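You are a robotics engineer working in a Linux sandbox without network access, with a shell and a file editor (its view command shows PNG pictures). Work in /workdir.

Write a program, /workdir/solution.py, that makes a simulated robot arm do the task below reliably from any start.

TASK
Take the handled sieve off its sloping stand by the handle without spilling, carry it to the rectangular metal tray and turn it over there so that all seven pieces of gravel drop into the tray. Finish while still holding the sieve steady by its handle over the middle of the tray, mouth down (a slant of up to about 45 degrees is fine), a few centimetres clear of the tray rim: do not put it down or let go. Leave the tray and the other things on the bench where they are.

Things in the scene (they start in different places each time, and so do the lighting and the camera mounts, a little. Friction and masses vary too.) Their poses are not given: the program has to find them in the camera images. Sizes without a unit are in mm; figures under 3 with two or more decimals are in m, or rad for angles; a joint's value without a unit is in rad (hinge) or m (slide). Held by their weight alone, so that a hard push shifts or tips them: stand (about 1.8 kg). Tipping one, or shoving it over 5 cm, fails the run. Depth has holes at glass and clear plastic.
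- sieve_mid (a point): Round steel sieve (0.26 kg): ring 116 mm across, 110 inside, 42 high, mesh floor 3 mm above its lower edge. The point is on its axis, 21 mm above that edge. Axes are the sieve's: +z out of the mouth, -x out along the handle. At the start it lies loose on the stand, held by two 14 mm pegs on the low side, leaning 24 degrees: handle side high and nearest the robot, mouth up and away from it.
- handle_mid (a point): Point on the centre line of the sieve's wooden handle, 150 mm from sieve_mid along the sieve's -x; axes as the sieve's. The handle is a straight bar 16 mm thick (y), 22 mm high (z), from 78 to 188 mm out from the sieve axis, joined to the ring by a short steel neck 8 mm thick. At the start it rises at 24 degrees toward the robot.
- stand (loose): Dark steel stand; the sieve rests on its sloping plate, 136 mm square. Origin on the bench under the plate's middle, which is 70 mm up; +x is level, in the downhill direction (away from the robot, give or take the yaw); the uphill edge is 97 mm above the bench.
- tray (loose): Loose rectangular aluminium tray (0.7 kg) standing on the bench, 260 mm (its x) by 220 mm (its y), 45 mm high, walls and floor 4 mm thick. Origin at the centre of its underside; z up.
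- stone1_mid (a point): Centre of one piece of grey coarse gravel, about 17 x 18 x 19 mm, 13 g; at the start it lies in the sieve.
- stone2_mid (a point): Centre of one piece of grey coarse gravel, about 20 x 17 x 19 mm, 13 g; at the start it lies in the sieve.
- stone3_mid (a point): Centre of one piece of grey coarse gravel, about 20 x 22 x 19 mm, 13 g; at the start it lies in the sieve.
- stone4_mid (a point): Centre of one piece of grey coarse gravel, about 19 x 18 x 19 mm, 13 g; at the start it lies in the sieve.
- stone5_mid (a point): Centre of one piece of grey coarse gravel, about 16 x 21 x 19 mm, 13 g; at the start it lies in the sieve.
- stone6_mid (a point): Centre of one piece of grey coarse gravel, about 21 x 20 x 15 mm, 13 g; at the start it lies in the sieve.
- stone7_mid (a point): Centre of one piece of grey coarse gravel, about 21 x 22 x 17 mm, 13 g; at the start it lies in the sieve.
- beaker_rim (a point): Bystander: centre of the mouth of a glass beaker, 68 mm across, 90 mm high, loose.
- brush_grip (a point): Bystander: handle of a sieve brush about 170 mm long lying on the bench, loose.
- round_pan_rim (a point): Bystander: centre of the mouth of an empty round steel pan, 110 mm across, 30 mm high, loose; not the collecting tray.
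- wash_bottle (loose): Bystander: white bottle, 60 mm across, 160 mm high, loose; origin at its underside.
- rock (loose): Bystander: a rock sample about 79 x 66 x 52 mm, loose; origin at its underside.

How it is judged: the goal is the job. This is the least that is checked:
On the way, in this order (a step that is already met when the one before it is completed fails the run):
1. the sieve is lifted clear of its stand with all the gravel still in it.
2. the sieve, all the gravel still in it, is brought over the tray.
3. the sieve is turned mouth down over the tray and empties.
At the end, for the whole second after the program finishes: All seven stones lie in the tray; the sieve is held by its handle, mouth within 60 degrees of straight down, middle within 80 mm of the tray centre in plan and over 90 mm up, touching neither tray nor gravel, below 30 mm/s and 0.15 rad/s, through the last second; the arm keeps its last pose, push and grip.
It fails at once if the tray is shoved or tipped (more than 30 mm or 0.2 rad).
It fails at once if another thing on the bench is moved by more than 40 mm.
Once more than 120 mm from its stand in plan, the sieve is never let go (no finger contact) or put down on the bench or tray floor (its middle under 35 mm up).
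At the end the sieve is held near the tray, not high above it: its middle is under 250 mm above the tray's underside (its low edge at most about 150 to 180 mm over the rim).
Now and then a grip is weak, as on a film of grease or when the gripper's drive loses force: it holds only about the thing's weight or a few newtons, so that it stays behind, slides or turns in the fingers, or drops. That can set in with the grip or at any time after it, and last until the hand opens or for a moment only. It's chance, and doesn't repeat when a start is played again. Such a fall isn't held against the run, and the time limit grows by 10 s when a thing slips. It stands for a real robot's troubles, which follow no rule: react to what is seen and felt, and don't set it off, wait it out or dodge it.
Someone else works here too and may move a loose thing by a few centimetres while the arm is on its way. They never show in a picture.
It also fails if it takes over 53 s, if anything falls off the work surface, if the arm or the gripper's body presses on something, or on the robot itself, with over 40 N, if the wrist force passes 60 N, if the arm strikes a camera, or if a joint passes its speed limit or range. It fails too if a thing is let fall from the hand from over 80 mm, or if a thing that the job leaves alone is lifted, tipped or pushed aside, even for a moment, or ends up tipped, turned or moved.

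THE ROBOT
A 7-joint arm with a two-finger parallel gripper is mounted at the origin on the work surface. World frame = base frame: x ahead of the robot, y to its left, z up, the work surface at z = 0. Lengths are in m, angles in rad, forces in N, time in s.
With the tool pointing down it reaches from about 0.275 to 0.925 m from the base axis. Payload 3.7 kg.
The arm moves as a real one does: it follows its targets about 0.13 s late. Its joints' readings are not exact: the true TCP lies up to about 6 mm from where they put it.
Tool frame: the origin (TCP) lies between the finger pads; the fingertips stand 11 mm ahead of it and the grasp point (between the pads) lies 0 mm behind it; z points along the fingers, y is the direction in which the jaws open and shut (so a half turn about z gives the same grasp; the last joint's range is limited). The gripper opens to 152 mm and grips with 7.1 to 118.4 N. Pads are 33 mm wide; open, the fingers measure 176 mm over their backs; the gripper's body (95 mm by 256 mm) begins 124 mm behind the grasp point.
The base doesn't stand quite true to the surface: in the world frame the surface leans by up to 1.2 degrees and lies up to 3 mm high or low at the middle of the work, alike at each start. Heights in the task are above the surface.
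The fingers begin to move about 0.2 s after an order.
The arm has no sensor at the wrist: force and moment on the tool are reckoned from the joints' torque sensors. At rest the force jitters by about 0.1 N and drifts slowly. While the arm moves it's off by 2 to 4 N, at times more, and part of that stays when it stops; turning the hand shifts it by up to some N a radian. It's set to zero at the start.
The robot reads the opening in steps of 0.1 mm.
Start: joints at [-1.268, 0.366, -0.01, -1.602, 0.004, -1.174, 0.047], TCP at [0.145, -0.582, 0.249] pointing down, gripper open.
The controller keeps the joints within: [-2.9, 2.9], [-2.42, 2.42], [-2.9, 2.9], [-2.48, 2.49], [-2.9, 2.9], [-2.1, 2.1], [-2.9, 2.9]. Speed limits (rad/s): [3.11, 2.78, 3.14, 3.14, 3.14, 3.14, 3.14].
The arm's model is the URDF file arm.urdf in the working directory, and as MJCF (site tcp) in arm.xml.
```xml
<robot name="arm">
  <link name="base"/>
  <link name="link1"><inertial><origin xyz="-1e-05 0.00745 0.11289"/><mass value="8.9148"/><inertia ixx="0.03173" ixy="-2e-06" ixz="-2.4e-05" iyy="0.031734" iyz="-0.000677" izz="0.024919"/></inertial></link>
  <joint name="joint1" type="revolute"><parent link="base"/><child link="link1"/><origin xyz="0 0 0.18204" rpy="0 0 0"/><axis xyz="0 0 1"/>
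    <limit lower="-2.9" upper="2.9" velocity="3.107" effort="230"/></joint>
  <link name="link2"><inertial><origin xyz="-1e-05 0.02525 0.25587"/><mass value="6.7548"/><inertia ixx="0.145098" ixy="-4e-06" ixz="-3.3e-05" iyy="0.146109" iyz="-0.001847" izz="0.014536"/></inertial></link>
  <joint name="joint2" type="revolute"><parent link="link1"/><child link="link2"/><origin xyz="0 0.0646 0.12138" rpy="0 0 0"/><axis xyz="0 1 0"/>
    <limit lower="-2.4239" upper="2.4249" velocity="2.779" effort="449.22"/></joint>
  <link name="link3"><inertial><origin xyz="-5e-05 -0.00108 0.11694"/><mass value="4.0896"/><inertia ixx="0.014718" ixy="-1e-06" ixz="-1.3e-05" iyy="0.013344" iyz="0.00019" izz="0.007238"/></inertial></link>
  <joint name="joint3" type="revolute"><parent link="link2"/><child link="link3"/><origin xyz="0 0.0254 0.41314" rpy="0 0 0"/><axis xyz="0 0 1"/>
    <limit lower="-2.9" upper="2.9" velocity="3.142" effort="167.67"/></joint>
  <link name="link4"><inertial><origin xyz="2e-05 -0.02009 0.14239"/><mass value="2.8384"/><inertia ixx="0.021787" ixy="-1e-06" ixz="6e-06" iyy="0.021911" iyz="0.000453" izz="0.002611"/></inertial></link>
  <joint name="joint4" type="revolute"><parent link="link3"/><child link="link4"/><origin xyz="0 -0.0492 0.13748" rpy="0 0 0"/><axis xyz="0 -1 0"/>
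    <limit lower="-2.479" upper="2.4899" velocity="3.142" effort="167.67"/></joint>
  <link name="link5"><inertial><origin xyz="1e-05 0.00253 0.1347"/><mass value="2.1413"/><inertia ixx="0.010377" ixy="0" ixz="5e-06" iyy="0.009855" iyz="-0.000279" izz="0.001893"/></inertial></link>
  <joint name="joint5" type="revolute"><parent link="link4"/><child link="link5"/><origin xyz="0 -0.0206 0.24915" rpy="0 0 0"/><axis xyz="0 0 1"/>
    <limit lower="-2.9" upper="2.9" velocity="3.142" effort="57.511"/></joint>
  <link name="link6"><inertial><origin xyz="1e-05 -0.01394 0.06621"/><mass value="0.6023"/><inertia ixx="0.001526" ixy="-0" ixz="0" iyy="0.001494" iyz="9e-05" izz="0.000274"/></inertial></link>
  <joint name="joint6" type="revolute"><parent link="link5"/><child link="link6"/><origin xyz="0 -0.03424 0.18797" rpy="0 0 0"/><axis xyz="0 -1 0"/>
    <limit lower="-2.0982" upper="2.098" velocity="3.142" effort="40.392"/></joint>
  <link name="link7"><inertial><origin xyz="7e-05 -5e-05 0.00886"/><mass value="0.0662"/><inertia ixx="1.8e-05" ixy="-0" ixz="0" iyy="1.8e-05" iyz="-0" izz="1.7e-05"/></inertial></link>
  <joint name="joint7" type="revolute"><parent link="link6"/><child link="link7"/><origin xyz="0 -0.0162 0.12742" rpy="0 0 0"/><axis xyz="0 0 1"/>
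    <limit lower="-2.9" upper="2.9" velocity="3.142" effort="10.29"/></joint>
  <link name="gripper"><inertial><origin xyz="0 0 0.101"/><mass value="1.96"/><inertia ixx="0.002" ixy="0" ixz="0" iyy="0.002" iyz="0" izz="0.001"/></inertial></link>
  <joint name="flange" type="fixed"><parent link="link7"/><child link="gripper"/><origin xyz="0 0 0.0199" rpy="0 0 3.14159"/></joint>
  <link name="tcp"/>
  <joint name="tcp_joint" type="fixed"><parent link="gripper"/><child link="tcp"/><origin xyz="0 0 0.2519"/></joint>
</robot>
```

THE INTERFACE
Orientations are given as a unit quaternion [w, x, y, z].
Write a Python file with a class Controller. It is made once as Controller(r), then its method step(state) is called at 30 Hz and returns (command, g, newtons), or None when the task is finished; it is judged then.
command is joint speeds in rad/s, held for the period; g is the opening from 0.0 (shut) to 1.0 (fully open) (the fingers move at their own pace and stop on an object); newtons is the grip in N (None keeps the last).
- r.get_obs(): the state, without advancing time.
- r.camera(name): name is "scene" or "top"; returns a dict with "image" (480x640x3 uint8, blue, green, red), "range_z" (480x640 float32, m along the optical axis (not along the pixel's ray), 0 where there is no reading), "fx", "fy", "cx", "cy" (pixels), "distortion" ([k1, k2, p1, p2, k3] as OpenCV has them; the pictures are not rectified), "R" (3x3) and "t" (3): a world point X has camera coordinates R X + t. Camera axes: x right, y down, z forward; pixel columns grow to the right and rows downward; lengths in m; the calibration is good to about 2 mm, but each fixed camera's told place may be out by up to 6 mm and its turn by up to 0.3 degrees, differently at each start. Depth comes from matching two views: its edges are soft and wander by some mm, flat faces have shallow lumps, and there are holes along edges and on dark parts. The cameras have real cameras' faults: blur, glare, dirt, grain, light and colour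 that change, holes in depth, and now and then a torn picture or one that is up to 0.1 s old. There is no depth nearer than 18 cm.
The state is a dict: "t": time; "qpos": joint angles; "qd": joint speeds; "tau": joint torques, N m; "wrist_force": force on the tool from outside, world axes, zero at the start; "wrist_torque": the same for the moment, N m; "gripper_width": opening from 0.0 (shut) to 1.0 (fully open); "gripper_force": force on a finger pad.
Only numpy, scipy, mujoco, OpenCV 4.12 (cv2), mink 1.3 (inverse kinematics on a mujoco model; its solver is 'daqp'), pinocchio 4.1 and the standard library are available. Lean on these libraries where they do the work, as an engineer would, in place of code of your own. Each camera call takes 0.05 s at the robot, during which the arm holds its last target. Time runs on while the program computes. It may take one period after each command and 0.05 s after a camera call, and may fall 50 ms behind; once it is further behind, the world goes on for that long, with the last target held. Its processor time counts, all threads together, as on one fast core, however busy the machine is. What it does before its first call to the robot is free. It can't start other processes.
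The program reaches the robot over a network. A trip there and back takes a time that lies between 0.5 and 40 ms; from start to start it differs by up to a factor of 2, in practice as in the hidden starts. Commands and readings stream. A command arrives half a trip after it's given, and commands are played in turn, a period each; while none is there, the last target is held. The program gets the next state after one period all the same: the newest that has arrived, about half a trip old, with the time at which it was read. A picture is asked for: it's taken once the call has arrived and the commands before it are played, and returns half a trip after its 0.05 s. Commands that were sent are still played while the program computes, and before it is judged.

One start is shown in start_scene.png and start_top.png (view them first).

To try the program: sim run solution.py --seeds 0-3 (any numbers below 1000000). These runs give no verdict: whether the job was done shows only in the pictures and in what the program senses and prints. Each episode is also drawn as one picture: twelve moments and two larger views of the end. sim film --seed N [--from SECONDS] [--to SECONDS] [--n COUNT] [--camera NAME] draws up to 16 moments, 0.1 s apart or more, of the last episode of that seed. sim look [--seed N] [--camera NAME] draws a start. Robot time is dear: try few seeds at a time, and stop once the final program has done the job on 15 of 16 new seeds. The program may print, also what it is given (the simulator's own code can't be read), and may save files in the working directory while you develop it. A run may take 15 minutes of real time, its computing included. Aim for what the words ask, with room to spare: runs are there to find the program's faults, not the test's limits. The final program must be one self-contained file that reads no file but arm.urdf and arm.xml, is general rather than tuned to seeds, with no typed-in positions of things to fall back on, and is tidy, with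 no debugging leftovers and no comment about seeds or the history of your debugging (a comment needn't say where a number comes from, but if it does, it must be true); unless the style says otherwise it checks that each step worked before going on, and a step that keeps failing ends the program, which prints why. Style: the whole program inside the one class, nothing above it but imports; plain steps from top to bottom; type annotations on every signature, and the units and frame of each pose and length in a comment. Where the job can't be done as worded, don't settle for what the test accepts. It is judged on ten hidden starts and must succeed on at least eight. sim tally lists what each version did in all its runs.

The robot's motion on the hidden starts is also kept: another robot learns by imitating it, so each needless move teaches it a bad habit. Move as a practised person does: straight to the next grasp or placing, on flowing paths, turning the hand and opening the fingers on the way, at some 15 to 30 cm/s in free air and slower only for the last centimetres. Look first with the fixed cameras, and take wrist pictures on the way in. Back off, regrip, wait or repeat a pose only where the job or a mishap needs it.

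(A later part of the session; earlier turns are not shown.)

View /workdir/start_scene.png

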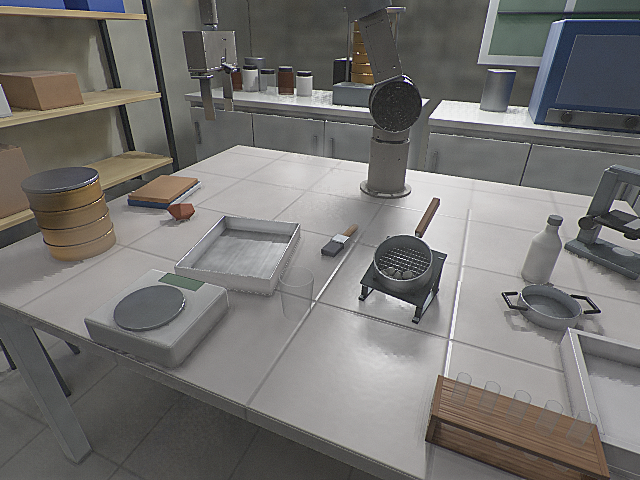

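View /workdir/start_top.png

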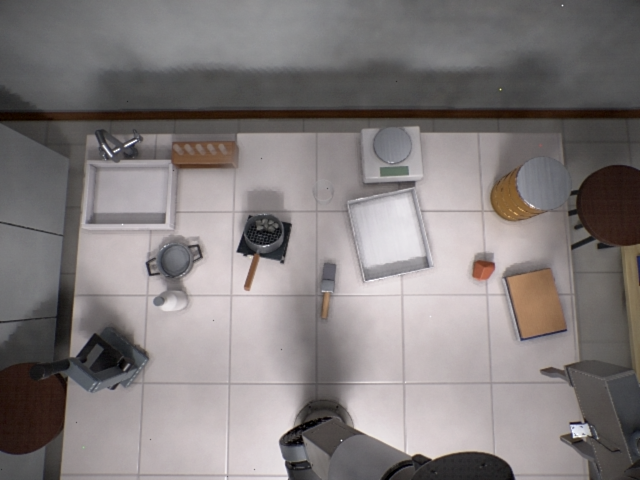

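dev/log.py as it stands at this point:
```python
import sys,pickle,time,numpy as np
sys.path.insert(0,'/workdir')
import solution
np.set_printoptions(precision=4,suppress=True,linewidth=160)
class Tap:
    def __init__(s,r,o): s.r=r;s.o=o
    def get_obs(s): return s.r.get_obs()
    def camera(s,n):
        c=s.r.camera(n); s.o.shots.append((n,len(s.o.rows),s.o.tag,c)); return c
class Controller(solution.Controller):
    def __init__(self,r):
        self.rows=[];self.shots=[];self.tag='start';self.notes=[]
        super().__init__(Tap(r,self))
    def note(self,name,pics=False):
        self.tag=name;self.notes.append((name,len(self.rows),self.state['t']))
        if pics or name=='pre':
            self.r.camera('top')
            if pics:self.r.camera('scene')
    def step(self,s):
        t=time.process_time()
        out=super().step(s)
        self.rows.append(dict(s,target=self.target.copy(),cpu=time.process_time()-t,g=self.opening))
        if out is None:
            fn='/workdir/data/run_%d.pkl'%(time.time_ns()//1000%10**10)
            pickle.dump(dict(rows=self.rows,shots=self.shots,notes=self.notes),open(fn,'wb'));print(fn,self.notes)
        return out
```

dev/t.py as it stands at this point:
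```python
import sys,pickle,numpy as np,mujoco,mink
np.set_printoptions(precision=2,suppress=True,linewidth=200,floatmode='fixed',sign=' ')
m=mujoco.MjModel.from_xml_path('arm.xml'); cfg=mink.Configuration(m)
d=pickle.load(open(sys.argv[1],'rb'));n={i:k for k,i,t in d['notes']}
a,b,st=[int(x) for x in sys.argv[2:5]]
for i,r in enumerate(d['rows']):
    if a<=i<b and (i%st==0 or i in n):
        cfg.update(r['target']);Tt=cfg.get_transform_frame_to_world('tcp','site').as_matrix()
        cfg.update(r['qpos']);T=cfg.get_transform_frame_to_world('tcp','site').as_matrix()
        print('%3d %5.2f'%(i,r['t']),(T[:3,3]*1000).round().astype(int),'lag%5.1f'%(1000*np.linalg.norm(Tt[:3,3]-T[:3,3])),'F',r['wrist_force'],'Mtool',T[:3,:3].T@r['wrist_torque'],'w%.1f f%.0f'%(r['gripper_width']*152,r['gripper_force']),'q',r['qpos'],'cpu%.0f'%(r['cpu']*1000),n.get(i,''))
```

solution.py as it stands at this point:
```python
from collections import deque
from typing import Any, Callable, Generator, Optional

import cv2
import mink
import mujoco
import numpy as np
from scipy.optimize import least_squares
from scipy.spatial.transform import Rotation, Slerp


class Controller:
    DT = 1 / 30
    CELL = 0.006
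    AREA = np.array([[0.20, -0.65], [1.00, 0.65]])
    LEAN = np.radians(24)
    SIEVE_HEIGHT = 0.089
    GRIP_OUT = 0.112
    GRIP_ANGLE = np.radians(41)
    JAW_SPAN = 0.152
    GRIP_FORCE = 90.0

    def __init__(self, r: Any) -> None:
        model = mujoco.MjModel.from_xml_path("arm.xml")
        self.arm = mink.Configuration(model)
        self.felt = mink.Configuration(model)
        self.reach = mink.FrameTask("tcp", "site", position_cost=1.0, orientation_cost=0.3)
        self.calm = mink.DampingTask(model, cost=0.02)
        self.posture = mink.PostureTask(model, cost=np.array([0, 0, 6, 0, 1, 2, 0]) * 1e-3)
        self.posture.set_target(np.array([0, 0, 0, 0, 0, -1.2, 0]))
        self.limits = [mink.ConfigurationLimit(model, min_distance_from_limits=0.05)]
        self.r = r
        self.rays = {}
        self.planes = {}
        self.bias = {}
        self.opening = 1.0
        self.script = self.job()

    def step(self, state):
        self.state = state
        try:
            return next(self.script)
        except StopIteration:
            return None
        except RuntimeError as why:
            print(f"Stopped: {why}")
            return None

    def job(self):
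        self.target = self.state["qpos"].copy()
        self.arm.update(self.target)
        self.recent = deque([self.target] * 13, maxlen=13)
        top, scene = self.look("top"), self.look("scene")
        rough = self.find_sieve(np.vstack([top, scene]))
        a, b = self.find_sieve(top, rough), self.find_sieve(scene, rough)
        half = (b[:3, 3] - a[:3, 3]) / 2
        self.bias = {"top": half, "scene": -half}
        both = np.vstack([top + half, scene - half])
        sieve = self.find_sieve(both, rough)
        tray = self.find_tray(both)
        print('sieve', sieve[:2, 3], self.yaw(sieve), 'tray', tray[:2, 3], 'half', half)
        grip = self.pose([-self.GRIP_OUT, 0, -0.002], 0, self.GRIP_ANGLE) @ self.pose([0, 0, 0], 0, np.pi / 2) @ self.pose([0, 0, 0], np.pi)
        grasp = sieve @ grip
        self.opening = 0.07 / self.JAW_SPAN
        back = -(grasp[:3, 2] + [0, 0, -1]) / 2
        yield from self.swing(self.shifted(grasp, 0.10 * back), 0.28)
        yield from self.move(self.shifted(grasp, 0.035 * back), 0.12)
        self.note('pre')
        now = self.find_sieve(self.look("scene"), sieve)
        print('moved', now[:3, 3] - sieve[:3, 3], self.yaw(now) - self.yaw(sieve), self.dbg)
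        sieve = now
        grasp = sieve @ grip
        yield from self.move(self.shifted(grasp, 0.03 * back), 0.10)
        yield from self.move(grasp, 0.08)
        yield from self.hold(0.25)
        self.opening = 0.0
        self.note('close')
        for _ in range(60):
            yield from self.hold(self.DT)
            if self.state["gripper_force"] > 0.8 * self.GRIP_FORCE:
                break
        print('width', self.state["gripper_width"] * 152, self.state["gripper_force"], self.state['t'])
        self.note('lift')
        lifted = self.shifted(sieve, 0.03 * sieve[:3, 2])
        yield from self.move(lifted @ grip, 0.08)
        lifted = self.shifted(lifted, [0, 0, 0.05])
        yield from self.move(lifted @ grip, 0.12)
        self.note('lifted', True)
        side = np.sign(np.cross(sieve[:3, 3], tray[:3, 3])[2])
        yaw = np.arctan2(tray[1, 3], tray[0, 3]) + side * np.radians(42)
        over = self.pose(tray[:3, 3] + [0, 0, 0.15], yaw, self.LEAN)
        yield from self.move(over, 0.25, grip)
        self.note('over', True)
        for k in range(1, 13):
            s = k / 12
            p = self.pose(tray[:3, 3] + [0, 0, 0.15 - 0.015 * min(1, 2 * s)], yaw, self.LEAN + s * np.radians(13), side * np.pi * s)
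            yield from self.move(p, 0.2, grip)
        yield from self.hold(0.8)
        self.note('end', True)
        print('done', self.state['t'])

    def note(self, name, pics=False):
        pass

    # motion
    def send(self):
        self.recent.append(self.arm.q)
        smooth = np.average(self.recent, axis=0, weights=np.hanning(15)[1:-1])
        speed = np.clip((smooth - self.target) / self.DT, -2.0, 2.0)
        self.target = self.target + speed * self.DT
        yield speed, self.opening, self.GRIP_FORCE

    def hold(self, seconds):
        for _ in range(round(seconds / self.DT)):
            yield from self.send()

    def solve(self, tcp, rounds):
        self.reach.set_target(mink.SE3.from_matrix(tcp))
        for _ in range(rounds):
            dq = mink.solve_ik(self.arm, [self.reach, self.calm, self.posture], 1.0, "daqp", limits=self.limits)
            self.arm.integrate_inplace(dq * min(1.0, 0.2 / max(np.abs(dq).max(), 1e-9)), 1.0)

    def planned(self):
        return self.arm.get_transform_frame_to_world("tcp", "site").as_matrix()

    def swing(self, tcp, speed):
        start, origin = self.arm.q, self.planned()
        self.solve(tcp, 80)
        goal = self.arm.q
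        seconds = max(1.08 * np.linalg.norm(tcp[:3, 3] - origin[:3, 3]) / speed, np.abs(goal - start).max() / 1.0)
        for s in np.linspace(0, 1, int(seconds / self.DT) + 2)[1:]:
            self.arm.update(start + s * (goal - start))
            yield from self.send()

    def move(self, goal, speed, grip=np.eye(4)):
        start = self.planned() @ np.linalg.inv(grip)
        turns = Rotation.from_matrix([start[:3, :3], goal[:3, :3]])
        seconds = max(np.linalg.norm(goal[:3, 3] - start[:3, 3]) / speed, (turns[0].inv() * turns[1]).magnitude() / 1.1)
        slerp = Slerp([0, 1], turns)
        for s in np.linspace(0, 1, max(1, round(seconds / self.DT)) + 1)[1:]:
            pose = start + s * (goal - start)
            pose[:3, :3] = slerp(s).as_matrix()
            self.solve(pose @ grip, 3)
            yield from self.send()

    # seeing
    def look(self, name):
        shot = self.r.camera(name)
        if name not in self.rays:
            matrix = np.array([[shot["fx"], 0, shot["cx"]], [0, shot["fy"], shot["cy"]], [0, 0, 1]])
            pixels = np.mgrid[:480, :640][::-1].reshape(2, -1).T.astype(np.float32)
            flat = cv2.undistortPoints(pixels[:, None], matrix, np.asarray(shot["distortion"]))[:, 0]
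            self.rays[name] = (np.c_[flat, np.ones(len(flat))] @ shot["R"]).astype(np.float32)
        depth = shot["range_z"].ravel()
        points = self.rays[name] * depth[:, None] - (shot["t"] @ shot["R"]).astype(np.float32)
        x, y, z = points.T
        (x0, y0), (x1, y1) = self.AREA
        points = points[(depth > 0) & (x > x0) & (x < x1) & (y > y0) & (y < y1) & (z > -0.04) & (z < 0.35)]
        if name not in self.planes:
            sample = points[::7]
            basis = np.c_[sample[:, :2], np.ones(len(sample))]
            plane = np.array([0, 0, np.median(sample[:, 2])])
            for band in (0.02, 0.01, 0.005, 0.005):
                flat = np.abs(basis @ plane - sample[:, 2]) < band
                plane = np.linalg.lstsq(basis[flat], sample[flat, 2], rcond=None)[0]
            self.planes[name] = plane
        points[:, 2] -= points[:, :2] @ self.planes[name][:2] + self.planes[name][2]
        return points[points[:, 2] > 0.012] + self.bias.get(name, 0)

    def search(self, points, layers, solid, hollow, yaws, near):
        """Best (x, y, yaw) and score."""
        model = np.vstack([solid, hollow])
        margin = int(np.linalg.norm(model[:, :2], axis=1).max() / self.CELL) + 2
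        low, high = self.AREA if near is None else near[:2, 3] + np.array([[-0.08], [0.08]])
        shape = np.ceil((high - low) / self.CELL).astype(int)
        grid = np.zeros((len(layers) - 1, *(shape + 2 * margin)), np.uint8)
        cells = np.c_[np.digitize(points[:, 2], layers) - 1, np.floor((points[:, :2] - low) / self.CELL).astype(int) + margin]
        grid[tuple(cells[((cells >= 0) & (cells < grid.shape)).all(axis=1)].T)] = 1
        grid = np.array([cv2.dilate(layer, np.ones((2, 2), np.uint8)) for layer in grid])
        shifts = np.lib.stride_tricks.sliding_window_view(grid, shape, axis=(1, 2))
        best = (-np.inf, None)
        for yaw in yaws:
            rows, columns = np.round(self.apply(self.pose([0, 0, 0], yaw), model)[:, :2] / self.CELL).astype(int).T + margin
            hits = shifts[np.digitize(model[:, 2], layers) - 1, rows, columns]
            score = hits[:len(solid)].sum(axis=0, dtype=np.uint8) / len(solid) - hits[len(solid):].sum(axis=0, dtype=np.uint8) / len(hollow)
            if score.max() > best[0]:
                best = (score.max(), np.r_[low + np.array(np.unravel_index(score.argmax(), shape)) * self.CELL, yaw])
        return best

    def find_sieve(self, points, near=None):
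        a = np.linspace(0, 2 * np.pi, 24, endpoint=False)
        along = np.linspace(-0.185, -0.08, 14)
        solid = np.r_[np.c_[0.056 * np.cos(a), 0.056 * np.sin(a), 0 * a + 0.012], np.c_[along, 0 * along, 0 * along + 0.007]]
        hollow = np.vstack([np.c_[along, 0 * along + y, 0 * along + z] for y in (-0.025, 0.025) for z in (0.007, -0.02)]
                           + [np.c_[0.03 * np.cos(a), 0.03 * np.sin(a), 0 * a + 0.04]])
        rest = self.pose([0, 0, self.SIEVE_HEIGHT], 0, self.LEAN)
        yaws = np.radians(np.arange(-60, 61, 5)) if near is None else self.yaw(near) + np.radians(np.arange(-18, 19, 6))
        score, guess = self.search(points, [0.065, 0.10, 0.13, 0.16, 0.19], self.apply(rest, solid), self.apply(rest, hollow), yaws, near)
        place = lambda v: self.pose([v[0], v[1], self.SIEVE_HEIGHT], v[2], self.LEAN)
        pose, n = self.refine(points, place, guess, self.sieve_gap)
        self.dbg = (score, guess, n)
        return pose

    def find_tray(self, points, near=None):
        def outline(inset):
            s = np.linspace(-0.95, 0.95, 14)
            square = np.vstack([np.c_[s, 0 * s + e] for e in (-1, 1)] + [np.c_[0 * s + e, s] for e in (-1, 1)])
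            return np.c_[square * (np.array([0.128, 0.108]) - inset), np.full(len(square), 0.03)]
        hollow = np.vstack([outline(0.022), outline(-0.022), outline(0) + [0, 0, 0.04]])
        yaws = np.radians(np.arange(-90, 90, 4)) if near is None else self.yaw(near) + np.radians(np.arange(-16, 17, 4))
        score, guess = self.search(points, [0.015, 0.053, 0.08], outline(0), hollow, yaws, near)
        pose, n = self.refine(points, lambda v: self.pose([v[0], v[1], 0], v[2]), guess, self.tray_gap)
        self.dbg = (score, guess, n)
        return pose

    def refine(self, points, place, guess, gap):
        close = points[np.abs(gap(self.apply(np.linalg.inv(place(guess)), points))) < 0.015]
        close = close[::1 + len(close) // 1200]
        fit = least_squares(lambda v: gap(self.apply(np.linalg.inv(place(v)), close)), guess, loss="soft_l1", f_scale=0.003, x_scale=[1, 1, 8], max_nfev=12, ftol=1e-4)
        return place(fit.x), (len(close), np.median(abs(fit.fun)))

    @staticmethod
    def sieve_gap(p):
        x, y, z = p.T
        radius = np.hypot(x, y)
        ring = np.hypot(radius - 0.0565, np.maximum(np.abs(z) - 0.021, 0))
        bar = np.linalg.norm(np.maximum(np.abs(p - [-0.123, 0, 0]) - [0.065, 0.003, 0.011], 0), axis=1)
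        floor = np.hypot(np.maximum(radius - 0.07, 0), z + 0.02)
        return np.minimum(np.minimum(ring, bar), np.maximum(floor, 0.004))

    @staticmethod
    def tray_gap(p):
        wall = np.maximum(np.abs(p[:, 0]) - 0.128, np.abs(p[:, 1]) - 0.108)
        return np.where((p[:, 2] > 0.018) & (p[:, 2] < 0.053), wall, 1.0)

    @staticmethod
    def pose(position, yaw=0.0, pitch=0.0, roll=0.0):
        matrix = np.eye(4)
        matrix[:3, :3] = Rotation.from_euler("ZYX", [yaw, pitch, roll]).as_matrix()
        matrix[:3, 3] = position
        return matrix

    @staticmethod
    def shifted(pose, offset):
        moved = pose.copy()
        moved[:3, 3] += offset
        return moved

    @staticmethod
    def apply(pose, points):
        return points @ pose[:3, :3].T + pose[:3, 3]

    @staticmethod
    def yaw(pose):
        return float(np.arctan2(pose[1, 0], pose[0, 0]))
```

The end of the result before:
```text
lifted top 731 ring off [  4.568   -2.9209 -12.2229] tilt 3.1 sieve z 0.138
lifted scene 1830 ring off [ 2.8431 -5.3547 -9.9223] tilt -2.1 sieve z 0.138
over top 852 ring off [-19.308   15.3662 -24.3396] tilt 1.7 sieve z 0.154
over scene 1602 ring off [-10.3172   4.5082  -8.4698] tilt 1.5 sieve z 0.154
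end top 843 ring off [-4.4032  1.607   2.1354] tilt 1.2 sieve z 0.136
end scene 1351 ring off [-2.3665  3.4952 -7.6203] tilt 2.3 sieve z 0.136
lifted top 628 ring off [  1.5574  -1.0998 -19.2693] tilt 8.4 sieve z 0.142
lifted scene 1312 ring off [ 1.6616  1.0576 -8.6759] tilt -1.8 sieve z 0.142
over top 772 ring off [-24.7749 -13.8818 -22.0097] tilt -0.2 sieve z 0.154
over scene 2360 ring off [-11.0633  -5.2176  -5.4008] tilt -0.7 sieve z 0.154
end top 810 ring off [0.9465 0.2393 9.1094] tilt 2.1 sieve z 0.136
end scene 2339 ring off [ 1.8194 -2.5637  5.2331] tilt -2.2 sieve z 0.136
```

```bash
cd /workdir; python3 - <<'E'
s=open('solution.py').read()
s=s.replace("0.035 * back), 0.12","0.06 * back), 0.14").replace("0.03 * back), 0.10","0.045 * back), 0.12")
s=s.replace('''            p = self.pose(tray[:3, 3] + [0, 0, 0.15 - 0.015 * min(1, 2 * s)], yaw, self.LEAN + s * np.radians(13), side * np.pi * s)
''','''            p = self.pose(tray[:3, 3] + [0, 0, np.interp(s, [0, .5, .8, 1], [.145, .125, .125, .135])], yaw, self.LEAN + s * np.radians(13), side * np.pi * s)
            p[:2, 3] += side * np.array([-np.sin(yaw), np.cos(yaw)]) * np.interp(s, [0, .4, .75, 1], [0, .025, .025, 0])
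''').replace("[0, 0, 0.15], yaw","[0, 0, 0.145], yaw")
open('solution.py','w').write(s)
E
sim run dev/log.py --seeds 8-15 | cut -c1-210
cat > dev/sum.py <<'E'
import sys,pickle,numpy as np
for fn in sys.argv[1:]:
    d=pickle.load(open(fn,'rb'));i0=[i for k,i,t in d['notes'] if k=='lift'][0]
    w=np.array([r['gripper_width']*152 for r in d['rows'][i0:]]);f=np.array([r['gripper_force'] for r in d['rows'][i0:]])
    print(fn,'w %.1f %.1f f %.0f %.0f'%(w.min(),w.max(),f.min(),f.max()))
E
python3 dev/sum.py $(ls -t data/run_*|head -8)
```

```text
seed 8: ran (13.72 s, 0.32 s of it while the program computed)
  peaks (forces smoothed over 0.04 s; joint_speed as a share of its limit): {'wrist_N': 15.91, 'joint_speed': 0.27}
  printed:
    sieve [0.6083 0.2679] 0.17623077200035211 tray [ 0.6053 -0.2504] half [0.003  0.0015 0.    ]
    moved [-0.0022 -0.0022  0.    ] -0.0018151715992712758 (np.float64(1.0), array([0.5823, 0.2659, 0.1762]), (842, np.float64(0.004)))
    width 15.658551941238194 89.13146689859758 5.6917
    done 12.325
    /workdir/data/run_2592052811.pkl [('pre', 112, 4.15), ('close', 140, 5.1917), ('lift', 155, 5.6917), ('lifted', 178, 6.4583), ('over', 240, 8.625), ('end', 348, 12.325)]
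seed 9: ran (11.63 s, 0.23 s of it while the program computed)
  peaks (forces smoothed over 0.04 s; joint_speed as a share of its limit): {'wrist_N': 7.58, 'joint_speed': 0.28}
  printed:
    sieve [ 0.6051 -0.2019] 0.15892119673144983 tray [0.6344 0.2003] half [-0.0025  0.0015  0.    ]
    moved [0.0006 0.0001 0.    ] 0.0029188516050520086 (np.float64(1.0), array([ 0.6031, -0.2039,  0.1589]), (894, np.float64(0.0039039992550338374)))
    width 15.658551941238194 89.88028407096863 4.0667
    done 10.2333
    /workdir/data/run_2579960356.pkl [('pre', 66, 2.525), ('close', 94, 3.5667), ('lift', 109, 4.0667), ('lifted', 132, 4.8333), ('over', 180, 6.5333), ('end', 288, 10.2333)]
seed 10: ran (13.59 s, 0.45 s of it while the program computed)
  peaks (forces smoothed over 0.04 s; joint_speed as a share of its limit): {'wrist_N': 11.43, 'joint_speed': 0.27}
  printed:
    sieve [0.6489 0.1932] -0.21975830950085565 tray [ 0.5849 -0.2645] half [0.0017 0.0035 0.    ]
    moved [ 0.0013 -0.0009  0.    ] 0.00939616913890537 (np.float64(1.0), array([ 0.6409,  0.1852, -0.2198]), (1061, np.float64(0.004)))
    width 15.539926547743967 89.82581377029419 5.6417
    done 12.05
    /workdir/data/run_2590188536.pkl [('pre', 111, 4.1083), ('close', 139, 5.1417), ('lift', 154, 5.6417), ('lifted', 177, 6.4083), ('over', 232, 8.35), ('end', 340, 12.05)]
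seed 11: ran (13.23 s, 0.19 s of it while the program computed)
  peaks (forces smoothed over 0.04 s; joint_speed as a share of its limit): {'wrist_N': 9.79, 'joint_speed': 0.26}
  printed:
    sieve [0.5888 0.2172] -0.2818557847329935 tray [ 0.5607 -0.2066] half [ 0.003  -0.0011  0.    ]
    moved [ 0.0011 -0.0009  0.    ] -0.004207383702721557 (np.float64(1.0), array([ 0.5808,  0.2152, -0.2819]), (1008, np.float64(0.004)))
    width 15.658551941238194 88.59535622850916 5.5583
    done 11.8333
    /workdir/data/run_2598168541.pkl [('pre', 112, 4.025), ('close', 140, 5.0583), ('lift', 155, 5.5583), ('lifted', 178, 6.325), ('over', 229, 8.1333), ('end', 337, 11.8333)]
seed 12: ran (11.98 s, 0.14 s of it while the program computed)
  peaks (forces smoothed over 0.04 s; joint_speed as a share of its limit): {'wrist_N': 2.9, 'joint_speed': 0.28}
  printed:
    sieve [ 0.5838 -0.2583] -0.19961211555866756 tray [0.5922 0.2687] half [ 0.0008 -0.0013  0.    ]
    moved [-0.0023  0.0004  0.    ] -0.015661543651026788 (np.float64(0.975), array([ 0.5758, -0.2603, -0.1996]), (810, np.float64(0.002862085160587783)))
    width 15.658551941238194 89.99868392944336 3.875
    done 10.5833
    /workdir/data/run_2684943343.pkl [('pre', 63, 2.3417), ('close', 91, 3.375), ('lift', 106, 3.875), ('lifted', 129, 4.6417), ('over', 193, 6.8833), ('end', 301, 10.5833)]
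seed 13: ran (11.98 s, 0.31 s of it while the program computed)
  peaks (forces smoothed over 0.04 s; joint_speed as a share of its limit): {'wrist_N': 6.75, 'joint_speed': 0.28}
  printed:
    sieve [ 0.5698 -0.2009] -0.14460991226307665 tray [0.6346 0.2585] half [-0.005  -0.0004  0.    ]
    moved [-0.0002 -0.0009  0.    ] 0.009188266261290157 (np.float64(1.0), array([ 0.5558, -0.2029, -0.1446]), (1142, np.float64(0.003128195994750067)))
    width 15.658551941238194 89.92189407348633 4.1417
    done 10.5833
    /workdir/data/run_2653239055.pkl [('pre', 66, 2.6083), ('close', 94, 3.6417), ('lift', 109, 4.1417), ('lifted', 132, 4.9083), ('over', 188, 6.875), ('end', 296, 10.5833)]
seed 14: ran (11.65 s, 0.21 s of it while the program computed)
  peaks (forces smoothed over 0.04 s; joint_speed as a share of its limit): {'wrist_N': 5.02, 'joint_speed': 0.28}
  printed:
    sieve [ 0.5979 -0.2303] 0.21632190478031973 tray [0.6271 0.2105] half [ 0.0014 -0.0006  0.    ]
    moved [-0.0008 -0.0001  0.    ] 0.0008305919360194203 (np.float64(1.0), array([ 0.5899, -0.2323,  0.2163]), (838, np.float64(0.0036482478198470807)))
    width 15.539926547743967 90.02920389175415 3.9083
    done 10.25
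    /workdir/data/run_2658411961.pkl [('pre', 62, 2.375), ('close', 90, 3.4083), ('lift', 105, 3.9083), ('lifted', 128, 4.675), ('over', 181, 6.55), ('end', 289, 10.25)]
seed 15: ran (13.8 s, 0.23 s of it while the program computed)
  peaks (forces smoothed over 0.04 s; joint_speed as a share of its limit): {'wrist_N': 8.17, 'joint_speed': 0.27}
  printed:
    sieve [0.6266 0.2515] -0.2688435716321649 tray [ 0.5825 -0.2679] half [ 0.0003 -0.0005  0.    ]
    moved [ 0.0001 -0.0002  0.    ] 0.0030335759026313136 (np.float64(1.0), array([ 0.6186,  0.2555, -0.2688]), (1141, np.float64(0.004)))
    width 15.658551941238194 89.31308795268706 5.7583
    done 12.4
    /workdir/data/run_2668509823.pkl [('pre', 117, 4.225), ('close', 145, 5.2583), ('lift', 160, 5.7583), ('lifted', 183, 6.525), ('over', 245, 8.7), ('end', 353, 12.4)]
seed 8 drawn, picture: /workdir/pics/film_18_8.png
seed 9 drawn, picture: /workdir/pics/film_18_9.png
seed 10 drawn, picture: /workdir/pics/film_18_10.png
seed 11 drawn, picture: /workdir/pics/film_18_11.png
seed 12 drawn, picture: /workdir/pics/film_18_12.png
seed 13 drawn, picture: /workdir/pics/film_18_13.png
seed 14 drawn, picture: /workdir/pics/film_18_14.png
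seed 15 drawn, picture: /workdir/pics/film_18_15.png
8 run
data/run_2684943343.pkl w 0.5 16.3 f 0 90
data/run_2668509823.pkl w 15.5 15.7 f 89 90
data/run_2658411961.pkl w 15.5 15.5 f 89 90
data/run_2653239055.pkl w 15.5 15.7 f 89 90
data/run_2598168541.pkl w 15.5 16.0 f 10 90
data/run_2592052811.pkl w 15.5 15.7 f 89 90
data/run_2590188536.pkl w 15.5 15.5 f 89 90
data/run_2579960356.pkl w 15.5 15.7 f 89 90
```

```bash
cd /workdir; python3 dev/t.py data/run_2684943343.pkl 100 400 3 | cut -c1-112; python3 dev/t.py data/run_2598168541.pkl 150 400 2 | cut -c1-112 | grep -v -e 'f89' -e f90 -C2
```

View /workdir/pics/film_18_12.png

View /workdir/pics/film_18_11.png

```text
102  3.74 [ 482 -235  133] lag  1.8 F [-0.88  0.30 -0.10] Mtool [ 0.06 -0.71 -0.15] w42.0 f0 q [-0.51  0.19  0.0
105  3.84 [ 482 -236  133] lag  1.2 F [-2.11 -0.99 -0.09] Mtool [-0.23 -0.79 -0.19] w19.7 f0 q [-0.51  0.19  0.0
106  3.88 [ 482 -236  133] lag  1.2 F [-0.78 -0.30  1.96] Mtool [-0.42 -0.40 -0.23] w15.7 f90 q [-0.51  0.19  0.
108  3.94 [ 482 -236  133] lag  0.9 F [ 0.86  0.68 -0.24] Mtool [ 0.12 -0.08 -0.48] w15.5 f90 q [-0.51  0.19  0.
111  4.04 [ 482 -236  133] lag  1.9 F [-0.17  0.31 -0.22] Mtool [-0.27 -0.25 -0.34] w15.7 f67 q [-0.51  0.19  0.
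114  4.14 [ 482 -236  133] lag  7.6 F [-1.07  0.80 -1.00] Mtool [ 0.02 -0.67 -0.38] w16.1 f8 q [-0.51  0.19  0.0
117  4.24 [ 480 -235  133] lag 16.6 F [-1.53  0.71 -1.77] Mtool [-0.20 -0.85 -0.24] w16.3 f7 q [-0.51  0.19  0.0
120  4.34 [ 482 -236  138] lag 19.9 F [-0.73  0.81 -2.55] Mtool [-0.20 -0.94 -0.25] w16.3 f7 q [-0.49  0.19  0.0
123  4.44 [ 487 -238  148] lag 18.6 F [-1.57  0.10 -0.75] Mtool [ 0.41 -0.50 -0.31] w16.0 f7 q [-0.48  0.18 -0.0
126  4.54 [ 491 -238  159] lag 18.3 F [-1.55  0.39 -1.29] Mtool [ 0.06 -0.40 -0.37] w15.7 f7 q [-0.47  0.17 -0.0
129  4.64 [ 493 -238  170] lag 18.8 F [-1.68  0.50 -2.09] Mtool [-0.17 -0.38 -0.45] w4.5 f0 q [-0.46  0.15 -0.02
132  4.85 [ 494 -239  188] lag 12.4 F [-0.63 -0.25 -1.43] Mtool [ 0.07 -0.75 -0.12] w0.5 f0 q [-0.46  0.12 -0.02
135  4.95 [ 492 -238  195] lag 15.4 F [-0.98 -0.31 -0.34] Mtool [ 0.19 -0.73 -0.09] w0.5 f0 q [-0.46  0.11 -0.02
138  5.05 [ 492 -235  204] lag 21.3 F [-0.52 -1.78  1.53] Mtool [ 0.21 -0.79  0.07] w0.5 f0 q [-0.46  0.10 -0.02
141  5.15 [ 492 -225  210] lag 29.2 F [-0.88  0.22  0.36] Mtool [-0.01 -0.84 -0.08] w0.5 f0 q [-0.46  0.08 -0.01
144  5.25 [ 495 -212  214] lag 35.2 F [ 0.27 -1.39  1.92] Mtool [ 0.15 -0.61 -0.03] w0.5 f0 q [-0.46  0.07  0.00
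147  5.35 [ 495 -196  214] lag 37.2 F [-0.52 -1.02 -0.26] Mtool [ 0.16 -0.83 -0.00] w0.5 f0 q [-0.45  0.06  0.01
150  5.45 [ 495 -178  213] lag 37.2 F [-0.78 -1.05 -0.38] Mtool [ 0.25 -0.81 -0.03] w0.5 f0 q [-0.44  0.05  0.02
153  5.55 [ 495 -159  212] lag 37.2 F [-0.40 -1.32  0.26] Mtool [ 0.40 -0.86  0.08] w0.5 f0 q [-0.43  0.05  0.02
156  5.65 [ 496 -141  211] lag 37.2 F [-0.11 -0.29 -1.02] Mtool [-0.05 -0.91 -0.03] w0.5 f0 q [-0.41  0.05  0.02
159  5.75 [ 498 -123  210] lag 37.3 F [-0.14 -0.36 -0.61] Mtool [-0.01 -0.85 -0.05] w0.5 f0 q [-0.39  0.05  0.02
162  5.85 [ 499 -104  209] lag 37.1 F [ 0.38 -1.22  0.35] Mtool [ 0.33 -0.94  0.10] w0.5 f0 q [-0.37  0.05  0.03
165  5.95 [499 -85 208] lag 36.8 F [ 0.37 -0.04  0.82] Mtool [ 0.16 -1.01  0.12] w0.5 f0 q [-0.35  0.05  0.03 -2
168  6.05 [499 -65 207] lag 36.3 F [ 0.62  0.39 -0.38] Mtool [ 0.08 -1.29  0.24] w0.5 f0 q [-0.32  0.05  0.03 -2
171  6.15 [502 -46 206] lag 36.6 F [-0.73 -0.94  0.76] Mtool [ 0.32 -0.77 -0.03] w0.5 f0 q [-0.30  0.06  0.03 -2
174  6.25 [505 -28 205] lag 37.1 F [-0.70 -1.42 -0.21] Mtool [ 0.29 -0.64 -0.13] w0.5 f0 q [-0.27  0.07  0.03 -2
177  6.35 [509  -8 204] lag 37.6 F [ 0.03 -1.03 -0.46] Mtool [ 0.18 -0.82 -0.02] w0.5 f0 q [-0.24  0.08  0.04 -2
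180  6.45 [ 513   11  203] lag 38.1 F [ 1.02 -1.14 -0.15] Mtool [ 0.35 -0.97  0.12] w0.5 f0 q [-0.21  0.10  0.04
183  6.55 [ 517   31  202] lag 38.7 F [-1.18 -1.38  0.20] Mtool [ 0.28 -0.55 -0.21] w0.5 f0 q [-0.18  0.11  0.04
186  6.65 [ 522   51  201] lag 39.3 F [-0.25 -1.07  1.42] Mtool [ 0.46 -0.80  0.04] w0.5 f0 q [-0.14  0.13  0.04
189  6.75 [ 527   71  200] lag 39.9 F [ 0.26 -0.12  2.00] Mtool [ 0.39 -1.02  0.20] w0.5 f0 q [-0.11  0.15  0.04
192  6.85 [ 533   92  199] lag 40.5 F [ 0.59  0.34 -0.08] Mtool [ 0.04 -1.09  0.14] w0.5 f0 q [-0.08  0.17  0.04
193  6.88 [ 534   99  199] lag 40.7 F [-0.76 -0.17 -0.60] Mtool [-0.11 -0.80 -0.13] w0.5 f0 q [-0.07  0.17  0.04
195  7.05 [ 541  125  196] lag 26.9 F [ 1.40  0.42  0.13] Mtool [ 0.24 -1.26  0.34] w0.5 f0 q [-0.03  0.20  0.05
198  7.15 [ 543  138  194] lag 30.1 F [-0.78 -2.14 -0.44] Mtool [ 0.15 -0.90 -0.07] w0.5 f0 q [-0.01  0.22  0.05
201  7.25 [ 547  157  193] lag 18.5 F [ 0.16  0.24  1.13] Mtool [ 0.21 -0.83  0.07] w0.5 f0 q [ 0.02  0.25  0.05
204  7.35 [ 548  174  192] lag  5.8 F [-0.35  1.73  1.04] Mtool [ 0.20 -0.53 -0.06] w0.5 f0 q [ 0.03  0.28  0.05
207  7.45 [ 547  181  191] lag  5.4 F [ 0.41 -1.12  0.60] Mtool [-0.08 -0.62 -0.09] w0.5 f0 q [ 0.04  0.32  0.04
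210  7.55 [ 544  186  190] lag  7.2 F [ 0.61 -0.08 -0.22] Mtool [-0.28 -0.67 -0.04] w0.5 f0 q [ 0.03  0.37  0.03
213  7.65 [ 542  188  189] lag  7.5 F [ 0.11 -0.53  0.34] Mtool [-0.54 -0.59 -0.07] w0.5 f0 q [ 0.01  0.41  0.02
216  7.75 [ 540  189  188] lag  7.2 F [ 0.05 -0.14 -0.34] Mtool [-0.89 -0.59 -0.05] w0.5 f0 q [-0.00  0.45  0.02
219  7.85 [ 538  190  187] lag  6.9 F [ 0.62 -0.27  0.30] Mtool [-0.89 -0.53  0.05] w0.5 f0 q [-0.03  0.50  0.02
222  7.95 [ 536  191  187] lag  6.1 F [ 0.42 -0.12  0.12] Mtool [-1.16 -0.44  0.01] w0.5 f0 q [-0.05  0.54  0.02
225  8.05 [ 534  191  186] lag  5.2 F [ 0.11 -0.15  0.83] Mtool [-1.39 -0.26 -0.04] w0.5 f0 q [-0.07  0.58  0.02
228  8.15 [ 532  191  185] lag  4.2 F [-0.12 -0.35 -0.11] Mtool [-1.46 -0.09 -0.06] w0.5 f0 q [-0.09  0.62  0.02
231  8.25 [ 530  192  185] lag  3.2 F [-0.25  0.17 -0.35] Mtool [-1.70  0.02 -0.07] w0.5 f0 q [-0.11  0.66  0.02
234  8.35 [ 529  192  184] lag  2.5 F [-1.02 -0.55 -1.11] Mtool [-1.73  0.31 -0.16] w0.5 f0 q [-0.14  0.70  0.02
237  8.45 [ 528  193  183] lag  3.0 F [-0.23 -0.16 -0.52] Mtool [-1.70  0.36 -0.04] w0.5 f0 q [-0.16  0.73  0.02
240  8.55 [ 527  194  183] lag  3.4 F [-0.19  1.11 -0.64] Mtool [-2.05  0.32  0.01] w0.5 f0 q [-0.18  0.77  0.02
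243  8.65 [ 528  195  183] lag  3.1 F [-0.94  0.73 -0.39] Mtool [-2.07  0.61 -0.08] w0.5 f0 q [-0.20  0.80  0.03
246  8.75 [ 531  195  183] lag  3.1 F [-0.03  0.56  0.03] Mtool [-1.97  0.96 -0.14] w0.5 f0 q [-0.22  0.83  0.03
249  8.85 [ 532  195  184] lag  3.6 F [-2.67 -0.06 -0.27] Mtool [-1.76  1.47 -0.41] w0.5 f0 q [-0.24  0.86  0.03
252  8.95 [ 532  195  185] lag  3.4 F [-1.46  0.88 -0.31] Mtool [-1.94  1.27 -0.17] w0.5 f0 q [-0.27  0.88  0.03
255  9.05 [ 532  196  185] lag  3.3 F [-1.82  0.95  0.27] Mtool [-1.86  1.57 -0.29] w0.5 f0 q [-0.29  0.90  0.03
258  9.15 [ 532  196  186] lag  3.2 F [-0.77  0.59  0.59] Mtool [-1.81  1.60 -0.23] w0.5 f0 q [-0.31  0.92  0.03
261  9.25 [ 533  197  187] lag  3.1 F [-0.29 -1.00  0.12] Mtool [-1.34  1.68 -0.07] w0.5 f0 q [-0.33  0.93  0.03
264  9.35 [ 533  197  188] lag  4.0 F [-1.55  0.11 -0.10] Mtool [-1.24  1.91 -0.14] w0.5 f0 q [-0.35  0.95  0.03
267  9.45 [ 535  197  191] lag  5.5 F [-1.66 -0.69 -1.07] Mtool [-0.79  1.91  0.05] w0.5 f0 q [-0.37  0.96  0.03
270  9.55 [ 537  197  194] lag  6.5 F [-1.43 -0.17 -0.15] Mtool [-0.77  1.95  0.01] w0.5 f0 q [-0.39  0.97  0.03
273  9.65 [ 541  196  196] lag  6.6 F [-1.84  0.58 -0.29] Mtool [-0.62  2.13 -0.02] w0.5 f0 q [-0.41  0.97  0.03
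276  9.75 [ 545  195  199] lag  6.6 F [-2.57  0.91  0.29] Mtool [-0.32  2.34 -0.08] w0.5 f0 q [-0.42  0.98  0.03
279  9.85 [ 549  194  201] lag  6.5 F [-1.63  0.65 -0.11] Mtool [-0.22  2.07  0.10] w0.5 f0 q [-0.44  0.98  0.03
282  9.95 [ 552  193  202] lag  6.1 F [-2.82  1.86  0.57] Mtool [ 0.12  2.24  0.04] w0.5 f0 q [-0.45  0.98  0.03
285 10.05 [ 554  192  202] lag  5.3 F [-2.11  1.39 -0.86] Mtool [ 0.08  2.07  0.21] w0.5 f0 q [-0.47  0.98  0.03
288 10.15 [ 556  192  202] lag  4.1 F [-1.75  2.00 -0.91] Mtool [ 0.13  1.86  0.31] w0.5 f0 q [-0.47  0.97  0.03
291 10.25 [ 557  190  203] lag  2.9 F [-1.41  1.99 -1.27] Mtool [ 0.08  1.78  0.34] w0.5 f0 q [-0.48  0.97  0.03
294 10.35 [ 557  190  204] lag  1.8 F [-0.86  2.02 -0.93] Mtool [ 0.09  1.79  0.32] w0.5 f0 q [-0.48  0.97  0.03
297 10.45 [ 557  189  204] lag  1.0 F [-0.80  1.82 -0.70] Mtool [ 0.08  1.86  0.26] w0.5 f0 q [-0.48  0.97  0.03
300 10.55 [ 557  188  204] lag  0.6 F [-0.92  1.56 -0.56] Mtool [ 0.15  1.92  0.24] w0.5 f0 q [-0.48  0.96  0.03
301 10.58 [ 557  188  204] lag  0.6 F [-0.86  1.53 -0.55] Mtool [ 0.14  1.92  0.23] w0.5 f0 q [-0.48  0.96  0.03
150  5.39 [ 492  246  133] lag  0.9 F [-0.32  0.00  0.87] Mtool [ 0.03 -0.87  0.02] w49.1 f0 q [ 0.78  0.30 -0.0
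152  5.46 [ 492  246  133] lag  0.9 F [-0.34 -0.14  0.78] Mtool [ 0.05 -0.87  0.03] w34.6 f0 q [ 0.78  0.30 -0.0
154  5.53 [ 492  246  133] lag  1.0 F [-0.96  1.30  1.17] Mtool [ 0.30 -1.03  0.02] w19.7 f0 q [ 0.78  0.30 -0.0
155  5.56 [ 492  247  134] lag  2.2 F [  2.95  10.02   5.48] Mtool [ 1.10  0.14 -0.04] w15.7 f89 q [ 0.78  0.30 
156  5.59 [ 492  247  134] lag  2.1 F [ 0.05 -0.50 11.12] Mtool [ 0.01  0.89 -0.43] w15.7 f89 q [ 0.78  0.30 -0.
158  5.66 [ 492  247  134] lag  1.9 F [-0.78  0.77 10.50] Mtool [-0.06  0.75 -0.41] w15.7 f89 q [ 0.78  0.30 -0.
160  5.72 [ 492  247  134] lag  2.6 F [-0.75  0.63 10.65] Mtool [-0.05  0.75 -0.39] w15.7 f89 q [ 0.78  0.30 -0.
162  5.79 [ 492  247  133] lag  5.5 F [-0.87  2.57  1.74] Mtool [ 0.89 -1.07 -0.21] w16.0 f14 q [ 0.78  0.30 -0.
164  5.86 [ 493  245  133] lag  9.7 F [ 1.07  7.17  4.30] Mtool [ 2.62 -0.93 -0.41] w15.7 f89 q [ 0.77  0.30 -0.
166  5.92 [ 493  243  134] lag 14.8 F [-0.18  5.84  2.55] Mtool [ 2.09 -0.99 -0.31] w15.5 f90 q [ 0.77  0.29 -0.
```

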